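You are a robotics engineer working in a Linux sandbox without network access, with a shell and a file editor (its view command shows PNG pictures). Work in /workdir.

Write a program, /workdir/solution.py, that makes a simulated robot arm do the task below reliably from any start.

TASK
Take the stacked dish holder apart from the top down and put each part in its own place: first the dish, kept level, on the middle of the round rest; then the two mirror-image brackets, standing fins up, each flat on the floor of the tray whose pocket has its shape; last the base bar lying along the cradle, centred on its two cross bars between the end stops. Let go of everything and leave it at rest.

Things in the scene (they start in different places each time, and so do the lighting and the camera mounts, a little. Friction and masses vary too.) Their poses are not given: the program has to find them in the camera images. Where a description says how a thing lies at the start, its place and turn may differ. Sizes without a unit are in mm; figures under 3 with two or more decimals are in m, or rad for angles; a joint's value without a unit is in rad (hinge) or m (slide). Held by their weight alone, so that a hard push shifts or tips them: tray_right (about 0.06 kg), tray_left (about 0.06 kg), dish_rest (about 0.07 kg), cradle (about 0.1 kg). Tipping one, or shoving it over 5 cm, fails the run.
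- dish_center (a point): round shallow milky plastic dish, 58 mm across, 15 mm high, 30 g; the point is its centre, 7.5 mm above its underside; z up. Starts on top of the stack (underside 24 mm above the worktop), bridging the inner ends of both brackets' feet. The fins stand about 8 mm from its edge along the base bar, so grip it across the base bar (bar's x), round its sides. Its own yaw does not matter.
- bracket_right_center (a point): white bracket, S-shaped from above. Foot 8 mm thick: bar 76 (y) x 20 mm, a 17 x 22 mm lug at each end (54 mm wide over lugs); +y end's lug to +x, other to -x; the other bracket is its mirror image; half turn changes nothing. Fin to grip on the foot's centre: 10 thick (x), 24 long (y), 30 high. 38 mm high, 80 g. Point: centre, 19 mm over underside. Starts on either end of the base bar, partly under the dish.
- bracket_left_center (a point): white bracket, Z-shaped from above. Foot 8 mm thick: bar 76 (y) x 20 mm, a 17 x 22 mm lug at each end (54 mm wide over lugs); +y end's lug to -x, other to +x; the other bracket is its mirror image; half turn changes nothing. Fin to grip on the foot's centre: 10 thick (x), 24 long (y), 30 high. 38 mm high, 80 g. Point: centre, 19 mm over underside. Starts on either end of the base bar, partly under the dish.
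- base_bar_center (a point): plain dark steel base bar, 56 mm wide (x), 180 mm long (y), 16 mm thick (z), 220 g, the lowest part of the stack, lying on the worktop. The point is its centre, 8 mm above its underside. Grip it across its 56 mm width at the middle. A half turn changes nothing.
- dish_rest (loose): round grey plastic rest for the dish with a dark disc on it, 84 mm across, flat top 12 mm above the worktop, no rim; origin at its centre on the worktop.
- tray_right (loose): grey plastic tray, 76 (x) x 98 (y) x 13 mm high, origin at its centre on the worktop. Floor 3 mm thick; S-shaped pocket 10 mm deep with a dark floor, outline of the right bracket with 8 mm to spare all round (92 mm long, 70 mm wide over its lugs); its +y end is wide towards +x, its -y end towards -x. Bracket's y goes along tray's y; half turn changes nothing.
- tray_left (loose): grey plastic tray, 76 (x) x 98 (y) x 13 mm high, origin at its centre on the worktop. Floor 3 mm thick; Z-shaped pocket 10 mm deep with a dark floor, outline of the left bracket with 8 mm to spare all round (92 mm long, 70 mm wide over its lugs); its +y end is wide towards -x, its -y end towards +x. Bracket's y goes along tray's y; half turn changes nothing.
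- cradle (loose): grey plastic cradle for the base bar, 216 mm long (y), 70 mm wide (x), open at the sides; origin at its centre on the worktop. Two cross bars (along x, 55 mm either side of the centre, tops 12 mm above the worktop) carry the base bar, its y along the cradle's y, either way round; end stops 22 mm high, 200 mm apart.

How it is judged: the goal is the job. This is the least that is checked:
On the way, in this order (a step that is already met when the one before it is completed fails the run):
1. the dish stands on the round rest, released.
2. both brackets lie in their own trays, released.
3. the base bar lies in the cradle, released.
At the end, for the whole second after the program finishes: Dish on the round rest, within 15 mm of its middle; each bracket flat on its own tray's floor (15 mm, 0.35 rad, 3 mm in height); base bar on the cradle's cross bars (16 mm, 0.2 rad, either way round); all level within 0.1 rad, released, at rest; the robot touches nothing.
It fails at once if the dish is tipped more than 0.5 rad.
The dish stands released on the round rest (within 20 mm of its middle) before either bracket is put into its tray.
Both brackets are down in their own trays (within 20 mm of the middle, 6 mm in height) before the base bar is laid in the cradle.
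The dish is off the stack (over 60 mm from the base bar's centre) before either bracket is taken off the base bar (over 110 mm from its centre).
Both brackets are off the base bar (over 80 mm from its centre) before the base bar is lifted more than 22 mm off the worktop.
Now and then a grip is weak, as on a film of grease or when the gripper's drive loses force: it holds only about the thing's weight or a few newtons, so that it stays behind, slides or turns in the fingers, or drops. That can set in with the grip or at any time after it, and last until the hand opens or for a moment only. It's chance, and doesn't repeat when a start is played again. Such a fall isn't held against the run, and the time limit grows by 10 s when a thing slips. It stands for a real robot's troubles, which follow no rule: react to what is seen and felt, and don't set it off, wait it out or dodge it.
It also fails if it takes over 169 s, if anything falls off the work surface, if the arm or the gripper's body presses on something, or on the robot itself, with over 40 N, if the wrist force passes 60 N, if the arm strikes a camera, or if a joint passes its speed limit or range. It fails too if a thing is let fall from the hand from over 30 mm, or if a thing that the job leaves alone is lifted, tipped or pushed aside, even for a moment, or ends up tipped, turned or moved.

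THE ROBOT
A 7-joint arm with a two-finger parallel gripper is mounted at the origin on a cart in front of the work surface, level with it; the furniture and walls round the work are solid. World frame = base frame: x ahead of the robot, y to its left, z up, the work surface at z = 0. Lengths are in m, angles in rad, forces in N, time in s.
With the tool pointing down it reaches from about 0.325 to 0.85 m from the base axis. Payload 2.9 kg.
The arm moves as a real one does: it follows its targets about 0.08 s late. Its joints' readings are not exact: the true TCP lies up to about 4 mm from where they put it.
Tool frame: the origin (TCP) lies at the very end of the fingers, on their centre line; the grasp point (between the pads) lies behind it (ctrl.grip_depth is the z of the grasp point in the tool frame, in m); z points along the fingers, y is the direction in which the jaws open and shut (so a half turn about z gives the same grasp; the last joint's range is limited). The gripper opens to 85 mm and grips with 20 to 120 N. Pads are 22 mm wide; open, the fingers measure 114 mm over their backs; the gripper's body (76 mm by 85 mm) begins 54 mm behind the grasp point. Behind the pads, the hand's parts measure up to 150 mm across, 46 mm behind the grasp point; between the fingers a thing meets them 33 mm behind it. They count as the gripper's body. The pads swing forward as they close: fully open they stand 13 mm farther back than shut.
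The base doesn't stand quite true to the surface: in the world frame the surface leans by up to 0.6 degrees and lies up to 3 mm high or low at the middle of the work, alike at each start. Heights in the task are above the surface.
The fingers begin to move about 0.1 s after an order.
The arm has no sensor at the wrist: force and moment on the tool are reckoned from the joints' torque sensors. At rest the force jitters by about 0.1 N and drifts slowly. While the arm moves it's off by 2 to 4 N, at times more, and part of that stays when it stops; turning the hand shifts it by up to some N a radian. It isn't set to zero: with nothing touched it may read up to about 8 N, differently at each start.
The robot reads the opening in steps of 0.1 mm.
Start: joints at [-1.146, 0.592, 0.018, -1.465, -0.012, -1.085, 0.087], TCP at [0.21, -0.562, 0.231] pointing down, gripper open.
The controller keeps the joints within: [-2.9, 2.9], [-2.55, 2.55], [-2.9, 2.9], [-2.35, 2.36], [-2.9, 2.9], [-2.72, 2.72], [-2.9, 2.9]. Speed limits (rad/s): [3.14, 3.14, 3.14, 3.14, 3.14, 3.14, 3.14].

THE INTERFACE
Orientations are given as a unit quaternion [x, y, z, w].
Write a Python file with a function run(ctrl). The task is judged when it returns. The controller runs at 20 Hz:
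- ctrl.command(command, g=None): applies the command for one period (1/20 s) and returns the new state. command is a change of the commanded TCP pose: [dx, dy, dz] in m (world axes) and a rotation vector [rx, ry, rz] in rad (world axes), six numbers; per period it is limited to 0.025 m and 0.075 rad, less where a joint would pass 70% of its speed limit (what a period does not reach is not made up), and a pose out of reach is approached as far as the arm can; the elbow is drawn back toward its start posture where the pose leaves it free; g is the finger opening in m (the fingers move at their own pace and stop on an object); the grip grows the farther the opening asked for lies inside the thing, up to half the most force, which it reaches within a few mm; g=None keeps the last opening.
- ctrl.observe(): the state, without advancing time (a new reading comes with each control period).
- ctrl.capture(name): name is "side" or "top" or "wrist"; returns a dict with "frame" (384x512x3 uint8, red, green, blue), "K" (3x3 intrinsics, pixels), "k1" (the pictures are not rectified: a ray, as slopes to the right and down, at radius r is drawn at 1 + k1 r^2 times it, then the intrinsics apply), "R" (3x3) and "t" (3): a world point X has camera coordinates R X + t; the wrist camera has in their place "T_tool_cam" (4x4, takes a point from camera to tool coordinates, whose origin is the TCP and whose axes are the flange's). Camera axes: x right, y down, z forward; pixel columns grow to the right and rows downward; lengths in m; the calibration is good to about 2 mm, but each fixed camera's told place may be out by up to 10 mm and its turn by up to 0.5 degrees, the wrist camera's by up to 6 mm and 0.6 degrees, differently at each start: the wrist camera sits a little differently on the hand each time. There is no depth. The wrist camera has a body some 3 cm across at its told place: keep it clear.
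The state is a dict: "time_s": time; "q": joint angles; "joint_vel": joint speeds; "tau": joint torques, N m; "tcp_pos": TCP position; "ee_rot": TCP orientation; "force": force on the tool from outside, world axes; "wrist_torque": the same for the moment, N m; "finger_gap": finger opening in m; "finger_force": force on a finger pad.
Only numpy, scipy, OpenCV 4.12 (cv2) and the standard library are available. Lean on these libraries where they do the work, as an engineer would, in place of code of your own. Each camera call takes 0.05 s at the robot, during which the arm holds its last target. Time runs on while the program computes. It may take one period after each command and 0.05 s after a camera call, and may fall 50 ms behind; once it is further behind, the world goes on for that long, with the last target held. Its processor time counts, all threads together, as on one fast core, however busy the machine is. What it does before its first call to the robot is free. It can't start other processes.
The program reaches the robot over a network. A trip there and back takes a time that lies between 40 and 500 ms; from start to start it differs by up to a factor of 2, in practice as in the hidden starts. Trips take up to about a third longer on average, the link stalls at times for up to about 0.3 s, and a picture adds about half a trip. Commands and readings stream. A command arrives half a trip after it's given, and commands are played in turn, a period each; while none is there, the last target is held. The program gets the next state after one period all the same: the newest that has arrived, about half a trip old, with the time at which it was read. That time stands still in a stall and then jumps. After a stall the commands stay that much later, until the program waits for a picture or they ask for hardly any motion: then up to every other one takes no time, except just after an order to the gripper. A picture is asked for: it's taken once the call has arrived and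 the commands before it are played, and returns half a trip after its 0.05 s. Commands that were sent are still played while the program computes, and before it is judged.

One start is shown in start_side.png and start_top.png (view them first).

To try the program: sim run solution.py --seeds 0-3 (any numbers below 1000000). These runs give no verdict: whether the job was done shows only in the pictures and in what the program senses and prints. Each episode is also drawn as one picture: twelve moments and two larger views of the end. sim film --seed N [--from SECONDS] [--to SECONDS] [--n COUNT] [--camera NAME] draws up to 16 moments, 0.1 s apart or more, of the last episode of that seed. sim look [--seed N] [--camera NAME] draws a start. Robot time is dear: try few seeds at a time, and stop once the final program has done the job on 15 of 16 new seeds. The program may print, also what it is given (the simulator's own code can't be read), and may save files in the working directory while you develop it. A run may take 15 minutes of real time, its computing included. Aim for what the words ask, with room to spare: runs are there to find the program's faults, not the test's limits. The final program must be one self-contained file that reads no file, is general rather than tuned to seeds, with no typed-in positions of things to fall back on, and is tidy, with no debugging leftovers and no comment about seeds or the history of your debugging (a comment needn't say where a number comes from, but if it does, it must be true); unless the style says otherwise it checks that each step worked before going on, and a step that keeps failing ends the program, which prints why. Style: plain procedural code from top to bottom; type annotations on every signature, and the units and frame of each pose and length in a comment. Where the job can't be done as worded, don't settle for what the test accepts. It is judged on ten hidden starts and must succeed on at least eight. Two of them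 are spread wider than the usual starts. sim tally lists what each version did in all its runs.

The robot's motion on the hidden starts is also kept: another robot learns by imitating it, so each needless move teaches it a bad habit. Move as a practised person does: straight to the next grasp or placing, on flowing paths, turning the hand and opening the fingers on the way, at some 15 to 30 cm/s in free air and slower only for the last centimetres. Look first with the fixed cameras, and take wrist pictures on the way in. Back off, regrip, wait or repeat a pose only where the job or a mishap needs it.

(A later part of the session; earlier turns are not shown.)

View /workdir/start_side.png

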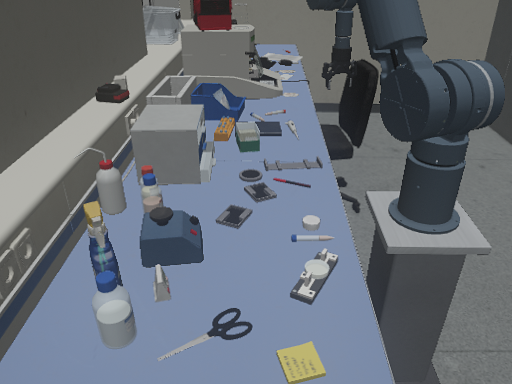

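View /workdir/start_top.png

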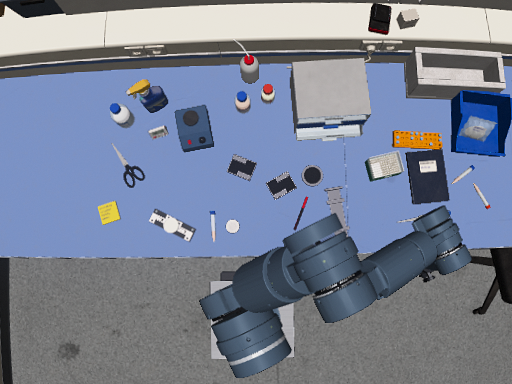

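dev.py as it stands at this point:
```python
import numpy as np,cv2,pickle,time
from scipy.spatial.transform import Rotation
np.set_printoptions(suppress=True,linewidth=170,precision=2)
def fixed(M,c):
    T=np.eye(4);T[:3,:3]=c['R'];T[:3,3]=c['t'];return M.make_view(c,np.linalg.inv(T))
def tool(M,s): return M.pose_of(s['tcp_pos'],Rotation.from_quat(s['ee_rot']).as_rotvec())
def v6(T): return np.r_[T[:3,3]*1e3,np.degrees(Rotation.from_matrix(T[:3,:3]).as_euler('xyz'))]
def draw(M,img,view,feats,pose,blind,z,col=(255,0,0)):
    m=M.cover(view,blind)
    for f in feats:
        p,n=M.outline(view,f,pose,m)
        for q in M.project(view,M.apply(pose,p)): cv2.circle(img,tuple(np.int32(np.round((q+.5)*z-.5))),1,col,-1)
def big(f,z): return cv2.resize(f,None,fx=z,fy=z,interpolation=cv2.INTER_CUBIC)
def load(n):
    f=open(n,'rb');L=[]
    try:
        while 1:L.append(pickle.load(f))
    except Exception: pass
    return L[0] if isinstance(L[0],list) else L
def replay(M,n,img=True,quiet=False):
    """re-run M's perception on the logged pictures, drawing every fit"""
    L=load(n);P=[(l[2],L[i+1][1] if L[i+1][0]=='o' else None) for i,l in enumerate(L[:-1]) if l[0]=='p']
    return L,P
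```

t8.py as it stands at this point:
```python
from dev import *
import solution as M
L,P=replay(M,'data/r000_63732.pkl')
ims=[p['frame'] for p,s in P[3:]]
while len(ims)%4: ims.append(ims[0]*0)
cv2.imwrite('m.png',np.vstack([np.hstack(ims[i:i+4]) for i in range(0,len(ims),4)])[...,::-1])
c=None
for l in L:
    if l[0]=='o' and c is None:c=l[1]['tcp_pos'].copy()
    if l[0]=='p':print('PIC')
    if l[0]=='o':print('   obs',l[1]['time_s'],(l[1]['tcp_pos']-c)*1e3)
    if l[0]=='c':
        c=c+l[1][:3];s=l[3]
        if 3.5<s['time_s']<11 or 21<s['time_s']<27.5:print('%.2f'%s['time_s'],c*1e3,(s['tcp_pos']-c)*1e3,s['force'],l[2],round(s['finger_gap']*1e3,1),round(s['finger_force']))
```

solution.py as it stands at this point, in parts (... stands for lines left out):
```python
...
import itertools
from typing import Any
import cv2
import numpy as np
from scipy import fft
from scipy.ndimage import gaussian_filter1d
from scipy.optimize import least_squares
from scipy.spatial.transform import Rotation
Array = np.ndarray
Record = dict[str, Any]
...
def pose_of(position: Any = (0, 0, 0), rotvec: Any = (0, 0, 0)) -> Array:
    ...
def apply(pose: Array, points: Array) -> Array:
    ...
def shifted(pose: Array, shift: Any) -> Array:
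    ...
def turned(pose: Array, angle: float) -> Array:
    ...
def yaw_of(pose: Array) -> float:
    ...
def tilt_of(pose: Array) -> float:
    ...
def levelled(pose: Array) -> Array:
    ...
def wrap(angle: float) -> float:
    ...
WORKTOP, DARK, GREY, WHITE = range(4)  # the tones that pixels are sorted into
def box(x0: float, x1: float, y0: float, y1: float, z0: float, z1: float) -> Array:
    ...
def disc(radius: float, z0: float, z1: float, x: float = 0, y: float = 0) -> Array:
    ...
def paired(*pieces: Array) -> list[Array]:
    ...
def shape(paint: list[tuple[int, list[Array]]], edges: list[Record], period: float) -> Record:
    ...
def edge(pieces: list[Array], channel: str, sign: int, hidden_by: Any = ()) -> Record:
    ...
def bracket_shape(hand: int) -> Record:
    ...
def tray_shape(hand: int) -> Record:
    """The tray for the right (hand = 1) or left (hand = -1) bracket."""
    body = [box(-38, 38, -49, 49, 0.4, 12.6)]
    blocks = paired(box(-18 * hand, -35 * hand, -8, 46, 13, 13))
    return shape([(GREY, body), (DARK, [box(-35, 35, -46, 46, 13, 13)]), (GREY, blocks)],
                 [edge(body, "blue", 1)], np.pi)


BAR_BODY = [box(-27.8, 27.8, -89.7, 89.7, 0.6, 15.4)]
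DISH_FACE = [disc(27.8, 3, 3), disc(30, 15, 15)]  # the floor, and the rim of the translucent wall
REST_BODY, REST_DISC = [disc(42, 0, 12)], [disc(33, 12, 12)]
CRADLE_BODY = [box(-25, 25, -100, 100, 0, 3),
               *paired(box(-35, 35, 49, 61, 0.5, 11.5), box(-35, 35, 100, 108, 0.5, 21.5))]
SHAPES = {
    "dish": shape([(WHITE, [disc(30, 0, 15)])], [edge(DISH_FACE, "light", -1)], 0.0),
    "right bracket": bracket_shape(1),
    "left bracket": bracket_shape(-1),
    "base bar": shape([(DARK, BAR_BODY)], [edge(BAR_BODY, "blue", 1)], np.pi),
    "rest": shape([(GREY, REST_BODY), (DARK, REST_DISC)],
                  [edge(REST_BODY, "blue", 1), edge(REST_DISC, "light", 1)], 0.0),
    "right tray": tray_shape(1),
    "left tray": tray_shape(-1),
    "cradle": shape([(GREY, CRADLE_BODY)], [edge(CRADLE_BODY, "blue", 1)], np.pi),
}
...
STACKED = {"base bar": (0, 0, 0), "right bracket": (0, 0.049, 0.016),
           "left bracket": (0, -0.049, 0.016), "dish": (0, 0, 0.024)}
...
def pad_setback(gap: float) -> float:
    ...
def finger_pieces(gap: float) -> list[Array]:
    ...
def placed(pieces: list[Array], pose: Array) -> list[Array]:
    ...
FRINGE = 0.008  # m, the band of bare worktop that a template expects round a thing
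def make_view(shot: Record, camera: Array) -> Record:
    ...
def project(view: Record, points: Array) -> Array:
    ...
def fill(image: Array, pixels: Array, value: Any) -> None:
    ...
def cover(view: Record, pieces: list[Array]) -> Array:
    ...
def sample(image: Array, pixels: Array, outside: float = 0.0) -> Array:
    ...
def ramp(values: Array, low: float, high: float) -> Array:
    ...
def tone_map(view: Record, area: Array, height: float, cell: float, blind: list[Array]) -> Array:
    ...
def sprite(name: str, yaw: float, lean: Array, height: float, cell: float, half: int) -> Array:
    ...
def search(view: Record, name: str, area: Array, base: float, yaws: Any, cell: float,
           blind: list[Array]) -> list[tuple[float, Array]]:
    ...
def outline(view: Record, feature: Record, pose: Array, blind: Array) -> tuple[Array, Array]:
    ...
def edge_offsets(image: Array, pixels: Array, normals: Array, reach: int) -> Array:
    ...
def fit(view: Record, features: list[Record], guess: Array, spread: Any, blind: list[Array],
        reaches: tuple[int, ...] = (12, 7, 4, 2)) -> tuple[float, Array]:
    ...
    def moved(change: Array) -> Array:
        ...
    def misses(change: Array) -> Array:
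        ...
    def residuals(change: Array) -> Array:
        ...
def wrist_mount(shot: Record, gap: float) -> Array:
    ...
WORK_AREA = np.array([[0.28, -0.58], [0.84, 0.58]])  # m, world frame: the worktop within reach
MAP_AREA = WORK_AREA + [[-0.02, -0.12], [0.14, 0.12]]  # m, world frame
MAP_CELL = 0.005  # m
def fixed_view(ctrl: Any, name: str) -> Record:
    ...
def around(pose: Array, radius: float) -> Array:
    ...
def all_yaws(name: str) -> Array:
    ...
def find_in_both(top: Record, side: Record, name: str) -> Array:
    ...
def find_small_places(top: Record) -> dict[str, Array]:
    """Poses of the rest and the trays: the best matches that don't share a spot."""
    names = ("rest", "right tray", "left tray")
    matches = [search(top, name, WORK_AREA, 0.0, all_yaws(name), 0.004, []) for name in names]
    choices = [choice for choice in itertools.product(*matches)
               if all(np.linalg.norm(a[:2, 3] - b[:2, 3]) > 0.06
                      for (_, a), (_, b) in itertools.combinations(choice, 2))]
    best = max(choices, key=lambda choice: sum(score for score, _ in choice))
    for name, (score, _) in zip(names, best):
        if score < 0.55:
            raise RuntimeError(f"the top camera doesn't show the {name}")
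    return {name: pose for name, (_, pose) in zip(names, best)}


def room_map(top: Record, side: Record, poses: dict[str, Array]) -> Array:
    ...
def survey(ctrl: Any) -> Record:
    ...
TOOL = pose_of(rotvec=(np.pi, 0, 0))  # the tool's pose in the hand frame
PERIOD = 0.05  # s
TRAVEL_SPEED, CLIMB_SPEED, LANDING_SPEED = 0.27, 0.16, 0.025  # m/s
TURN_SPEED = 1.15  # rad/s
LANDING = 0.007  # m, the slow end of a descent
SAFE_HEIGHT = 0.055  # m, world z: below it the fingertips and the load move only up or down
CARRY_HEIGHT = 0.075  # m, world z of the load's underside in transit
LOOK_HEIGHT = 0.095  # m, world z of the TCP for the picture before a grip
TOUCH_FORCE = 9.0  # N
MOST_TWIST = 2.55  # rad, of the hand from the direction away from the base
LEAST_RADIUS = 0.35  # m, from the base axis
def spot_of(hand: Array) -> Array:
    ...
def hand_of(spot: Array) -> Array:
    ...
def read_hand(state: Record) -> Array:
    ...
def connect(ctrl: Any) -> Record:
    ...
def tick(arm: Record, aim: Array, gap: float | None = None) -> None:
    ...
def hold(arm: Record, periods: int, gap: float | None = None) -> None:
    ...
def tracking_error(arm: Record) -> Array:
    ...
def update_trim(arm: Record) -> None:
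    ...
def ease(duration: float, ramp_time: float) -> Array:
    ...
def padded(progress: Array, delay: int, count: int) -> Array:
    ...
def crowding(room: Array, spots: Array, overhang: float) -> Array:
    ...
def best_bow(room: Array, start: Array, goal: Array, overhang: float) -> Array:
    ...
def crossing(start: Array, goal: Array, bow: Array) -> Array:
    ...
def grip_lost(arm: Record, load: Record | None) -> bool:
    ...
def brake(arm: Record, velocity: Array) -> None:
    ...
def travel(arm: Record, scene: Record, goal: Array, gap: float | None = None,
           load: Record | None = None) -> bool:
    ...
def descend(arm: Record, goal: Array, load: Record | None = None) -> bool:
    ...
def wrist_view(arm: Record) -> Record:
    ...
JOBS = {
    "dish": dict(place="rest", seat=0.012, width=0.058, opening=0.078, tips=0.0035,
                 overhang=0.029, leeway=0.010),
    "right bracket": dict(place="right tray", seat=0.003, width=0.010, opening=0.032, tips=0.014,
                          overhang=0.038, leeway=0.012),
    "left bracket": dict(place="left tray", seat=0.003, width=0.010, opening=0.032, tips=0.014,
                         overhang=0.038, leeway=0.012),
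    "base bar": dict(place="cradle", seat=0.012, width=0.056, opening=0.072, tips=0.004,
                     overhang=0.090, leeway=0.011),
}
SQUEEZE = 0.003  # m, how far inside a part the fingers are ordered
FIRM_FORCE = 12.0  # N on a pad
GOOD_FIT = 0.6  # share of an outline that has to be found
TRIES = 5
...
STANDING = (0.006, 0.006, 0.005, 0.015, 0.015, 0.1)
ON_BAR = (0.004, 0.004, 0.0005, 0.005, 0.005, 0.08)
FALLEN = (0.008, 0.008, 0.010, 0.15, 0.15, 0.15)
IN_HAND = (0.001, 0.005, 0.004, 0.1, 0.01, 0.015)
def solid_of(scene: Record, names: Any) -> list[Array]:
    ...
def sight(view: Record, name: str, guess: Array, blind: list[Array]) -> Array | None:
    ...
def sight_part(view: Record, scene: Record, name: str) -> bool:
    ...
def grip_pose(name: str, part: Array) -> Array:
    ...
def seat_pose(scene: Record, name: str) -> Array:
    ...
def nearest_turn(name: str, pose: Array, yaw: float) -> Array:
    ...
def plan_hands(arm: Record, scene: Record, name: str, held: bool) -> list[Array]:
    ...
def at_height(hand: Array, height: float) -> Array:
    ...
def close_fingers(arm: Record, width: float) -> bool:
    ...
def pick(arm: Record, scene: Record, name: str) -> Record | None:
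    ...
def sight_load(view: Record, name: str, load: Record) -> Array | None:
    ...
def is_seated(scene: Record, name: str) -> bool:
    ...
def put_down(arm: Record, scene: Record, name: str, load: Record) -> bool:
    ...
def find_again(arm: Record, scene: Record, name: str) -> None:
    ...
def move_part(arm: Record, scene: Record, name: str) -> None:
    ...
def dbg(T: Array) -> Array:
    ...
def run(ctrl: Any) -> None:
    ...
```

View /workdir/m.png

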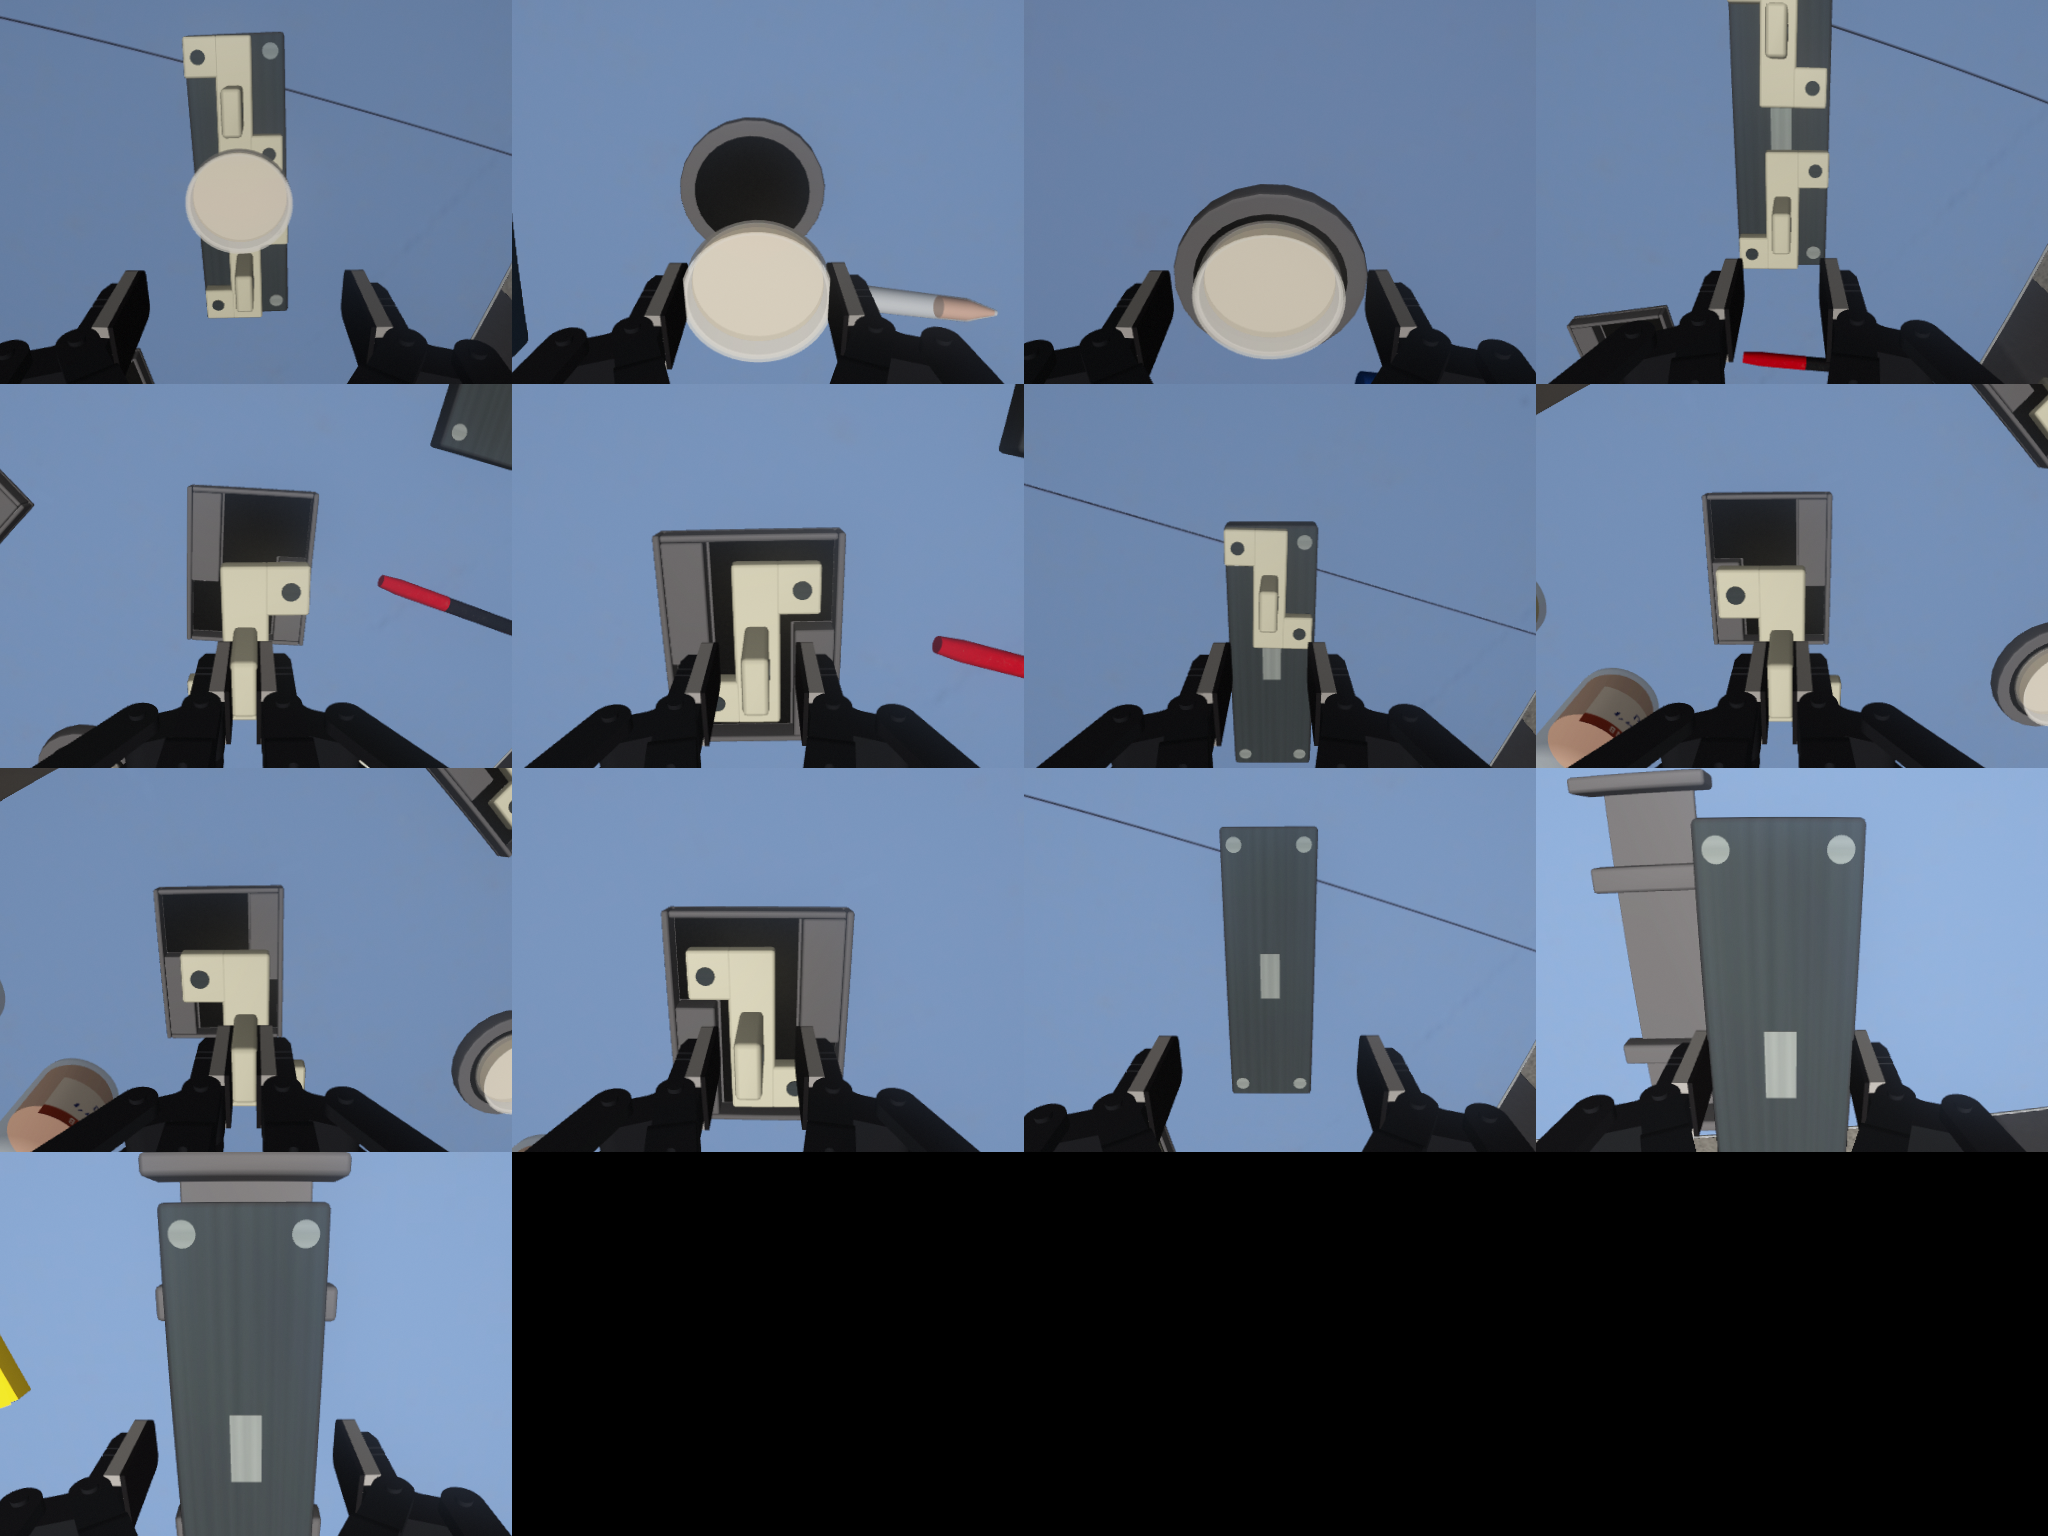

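```bash
cd /workdir; cat > t9.py <<'E'
from dev import *
import solution as M
L,P=replay(M,'data/r000_63732.pkl')
m=M.wrist_mount(P[2][0],P[2][1]['finger_gap']);print(v6(m))
def V(i):
    c,s=P[i];h=M.read_hand(s);v=M.make_view(c,h@M.TOOL@m);v.update(hand=h,fingers=M.placed(M.finger_pieces(s['finger_gap']),h@M.TOOL));return v,big(c['frame'],4)
ims=[]
for i,n,off,pl,g in ((4,'dish',(-4.4,0,-.2),'rest',(530,109,0)),(7,'right bracket',(1.6,0,-13.5),'right tray',(505,-101,26.5)),(10,'left bracket',(-.4,0,-14.6),'left tray',(694,-33.6,160.7)),(14,'base bar',(-1.8,0,-.6),'cradle',(373,414,87))):
    v,im=V(i);p=v['hand']@M.pose_of(np.array(off)/1e3,(0,0,-np.pi/2))
    sh,q=M.fit(v,M.SHAPES[n]['edges'],p,(.001,.005,.0003,.003,.003,.015),v['fingers']);print(n,sh,v6(np.linalg.inv(v['hand'])@q))
    draw(M,im,v,M.SHAPES[n]['edges'],q,v['fingers'],4)
    b=v['fingers']+M.placed(M.SHAPES[n]['solid'],q)
    sh,r=M.fit(v,M.SHAPES[pl]['edges'],M.pose_of((g[0]/1e3,g[1]/1e3,-.001),(0,0,np.radians(g[2]))),(.006,.006,.0003,.005,.005,.1),b);print(pl,sh,v6(r))
    draw(M,im,v,M.SHAPES[pl]['edges'],r,b,4,(0,255,0))
    ims.append(im[380:1500,680:1380] if i<14 else im[:1120,150:850])
cv2.imwrite('m.png',np.hstack([ims[0],ims[2],ims[3]])[...,::-1])
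E
python3 t9.py
```

View /workdir/m.png

```text
[  86.36    4.17 -141.28  -19.03    0.     90.  ]
dish 0.6263736263736264 [ -2.75  -0.14   0.11  -0.1   -0.01 -90.07]
rest 0.8482758620689655 [530.54 108.19  -1.28   0.13   0.03   1.2 ]
right bracket 0.8089887640449438 [  2.14   0.19 -13.39  -0.05  -0.02 -89.7 ]
right tray 1.0 [ 504.87 -101.16   -1.99   -0.21    0.01   26.48]
left bracket 0.8275862068965517 [  0.5   -0.2  -14.34  -0.03   0.03 -89.58]
left tray 0.9672131147540983 [693.95 -33.91  -2.16   0.19  -0.25 160.7 ]
base bar 0.6086956521739131 [  0.37   0.02  -0.55  -0.01   0.   -89.94]
cradle 0.8394160583941606 [372.62 412.63  -1.39  -0.29   0.09  86.16]
```

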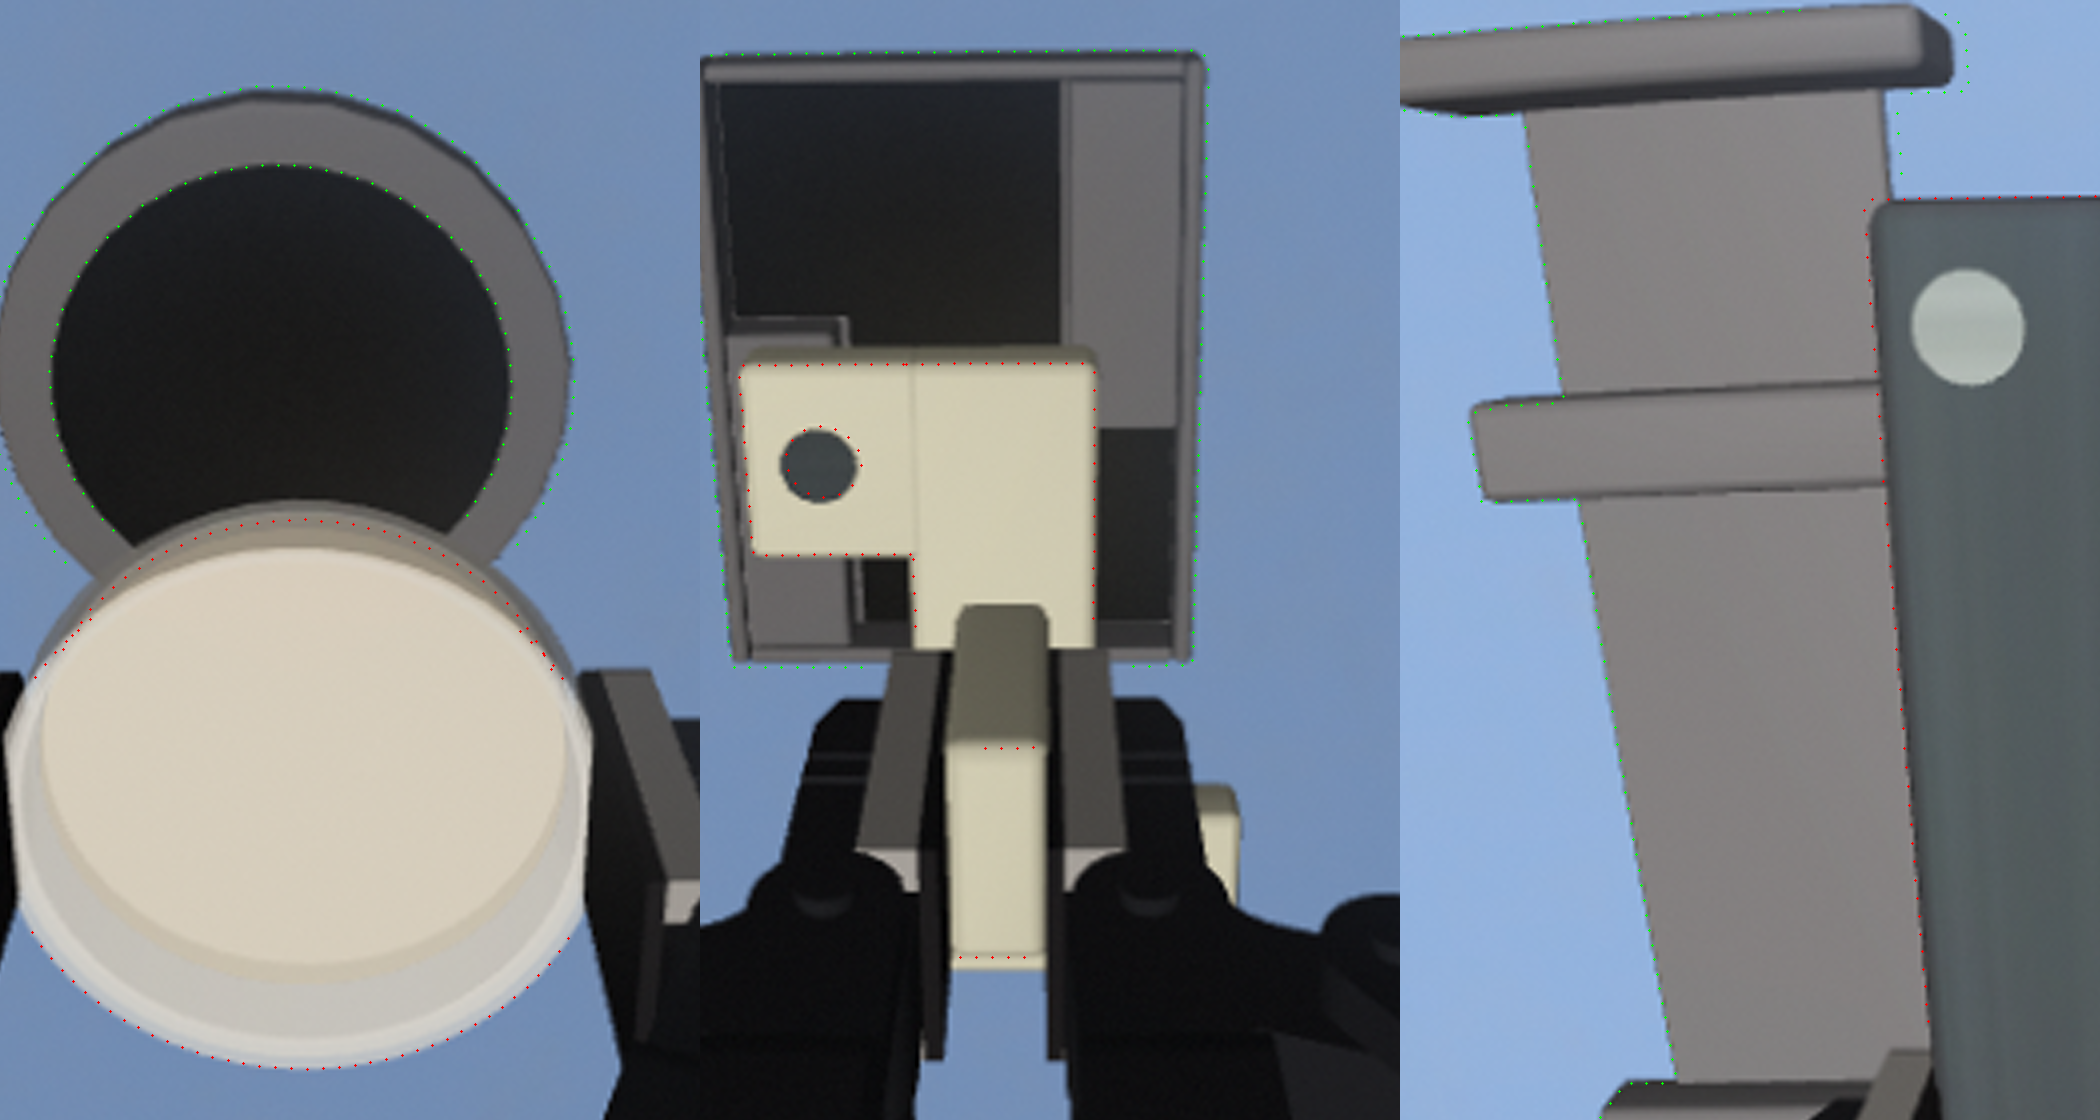

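```bash
cd /workdir; cat > t10.py <<'E'
exec(open('t9.py').read().split('ims=[]')[0])
from scipy.optimize import minimize
def blobs(v,q,z,sign,thr):
    xs,ys=np.meshgrid(np.arange(-.03,.03,.0001),np.arange(-.092,.092,.0001))
    im=M.sample(v['light'],M.project(v,M.apply(q,np.dstack([xs,ys,xs*0+z]))))
    n,l,st,c=cv2.connectedComponentsWithStats(np.uint8(sign*im>sign*thr))
    for k in range(1,n):
        if st[k,4]>500:print(c[k]*.1-[30,92],st[k,2:4]*.1)
v,im=V(13);sh,q=M.fit(v,M.SHAPES['base bar']['edges'],M.pose_of((.45,-.312,0),(0,0,.295)),M.STANDING,v['fingers']);blobs(v,q,.016,1,.9)
v,im=V(9);sh,q=M.fit(v,M.SHAPES['left bracket']['edges'][:1],M.pose_of((.4665,-.3608,.015),(0,0,.272)),M.ON_BAR,v['fingers']);print();blobs(v,q,.008,-1,1.1)
# dish: rim and floor circles, pose held at the known height
for i,g in ((3,M.pose_of((.4505,-.3103,.0235))),(4,None),(5,None)):
    v,im=V(i)
    if g is None:g=v['hand']@M.pose_of((-.004,0,-.0002+(i==5)*.0008),(0,0,-np.pi/2))
    for r in (29.6,30,30.4):
        sh,q=M.fit(v,[M.edge([M.disc(r,15,15)],'light',-1)],g,(.004,.004,.004,.002,.002,.01),v['fingers']);print(i,r,round(sh,2),v6(np.linalg.inv(g)@q)[:3])
    sh,q=M.fit(v,[M.edge([M.disc(30,15,15)],'light',-1)],g,(.004,.004,.0002,.002,.002,.01),v['fingers'])
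    for z in (3,5,7):
      for ch,sg in (('blue',1),):
        f=M.edge([M.disc(27.3,z,z)],ch,sg);p,n=M.outline(v,f,q,M.cover(v,v['fingers']));o=M.edge_offsets(sg*v[ch],M.project(v,M.apply(q,p)),n,5);print('  ',z,o[::4].round(1))
E
python3 t10.py
```

```text
[  86.36    4.17 -141.28  -19.03    0.     90.  ]
[ -4.65 -85.85] [60. 32.]
[-20.  -79.8] [8.8 8.8]
[ 20.09 -79.8 ] [8.7 8.7]
[ 1.64 25.65] [ 60.  168.3]
[0.02 0.29] [12.  29.8]
[-20.02  80.67] [8.6 8.7]
[20.07 80.7 ] [8.4 8.9]

[-0.   -0.85] [ 60. 184.]
[ 19.08 -26.56] [7.9 8. ]
[ 0.19 -5.28] [11.2 12.4]
[-4.96  7.18] [ 1.  10.1]
[-19.04  27.6 ] [8.  8.4]
3 29.6 0.89 [ 0.23 -1.13  2.69]
3 30 0.89 [ 0.09 -0.11  0.04]
3 30.4 0.89 [-0.06  0.9  -2.61]
   3 [4.7 2.5 nan 0.7 nan 0.9 6.4 4.3 6.1 1.  1.4 1.6 1.6 1.8 1.4 1.2 0.8 6.1]
   5 [ 4.7  4.1  1.7  1.6  nan  1.6  6.6  4.5  6.   0.1 -0.   0.4  0.3  0.   0.1 -0.  -0.2  6.3]
   7 [ 4.7  0.3  2.6  2.2  2.2  2.3  nan  4.6  5.8 -0.6 -1.1 -1.2 -1.2 -1.4 -1.2 -1.3 -0.9  6.2]
4 29.6 1.0 [0.19 3.05 2.62]
4 30 1.0 [0.14 1.87 0.95]
4 30.4 1.0 [ 0.08  0.7  -0.72]
   3 [1.4 2.3 3.  3.  3.1 3.1 3.2 2.9 2.7 2.1 1.6 0.9 6.1 6.  1.4 2.2 2.  nan nan nan 5.6 5.7 2.7 0.8]
   5 [-0.1  0.2  0.3  0.2  0.2  0.1  0.2  0.1  0.1 -0.1  0.  -0.2 -0.1  6.4  2.2  3.5  nan  nan  4.3  nan  3.1  6.3  3.2  0.1]
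   7 [-1.5 -2.1 -2.3 -2.6 -2.8 -2.9 -2.9 -2.8 -2.7 -2.2 -1.8 -0.4  4.6  3.4  5.2  nan  nan  nan  nan  4.9  2.8  3. ]
5 29.6 0.78 [ 0.04  0.97 -1.31]
5 30 0.78 [-0.02 -0.21 -2.98]
5 30.4 0.78 [-0.07 -1.4  -4.67]
   3 [ 0.9  0.4  0.1 -0.7 -1.  -1.5 -1.2 -1.3 -0.8 -0.1  0.3  0.7  0.2  1.9  2.5  nan  nan  nan  nan  nan  nan  1.   nan  1.2]
   5 [-0.5 -1.8 -2.7 -3.6 -4.  -4.6 -4.4 -4.2 -3.3 -2.9 -1.5 -0.3  0.6  2.3  3.9  5.   nan  nan  nan  nan  nan  1.5  nan  0.8]
   7 [-2.1 -4.  -5.5  nan  nan  nan  nan  nan -6.4 -5.3 -3.5 -2.   0.2  2.7  4.8  nan  nan  nan  nan  nan  nan  nan  nan  0.3 -1.7]
```

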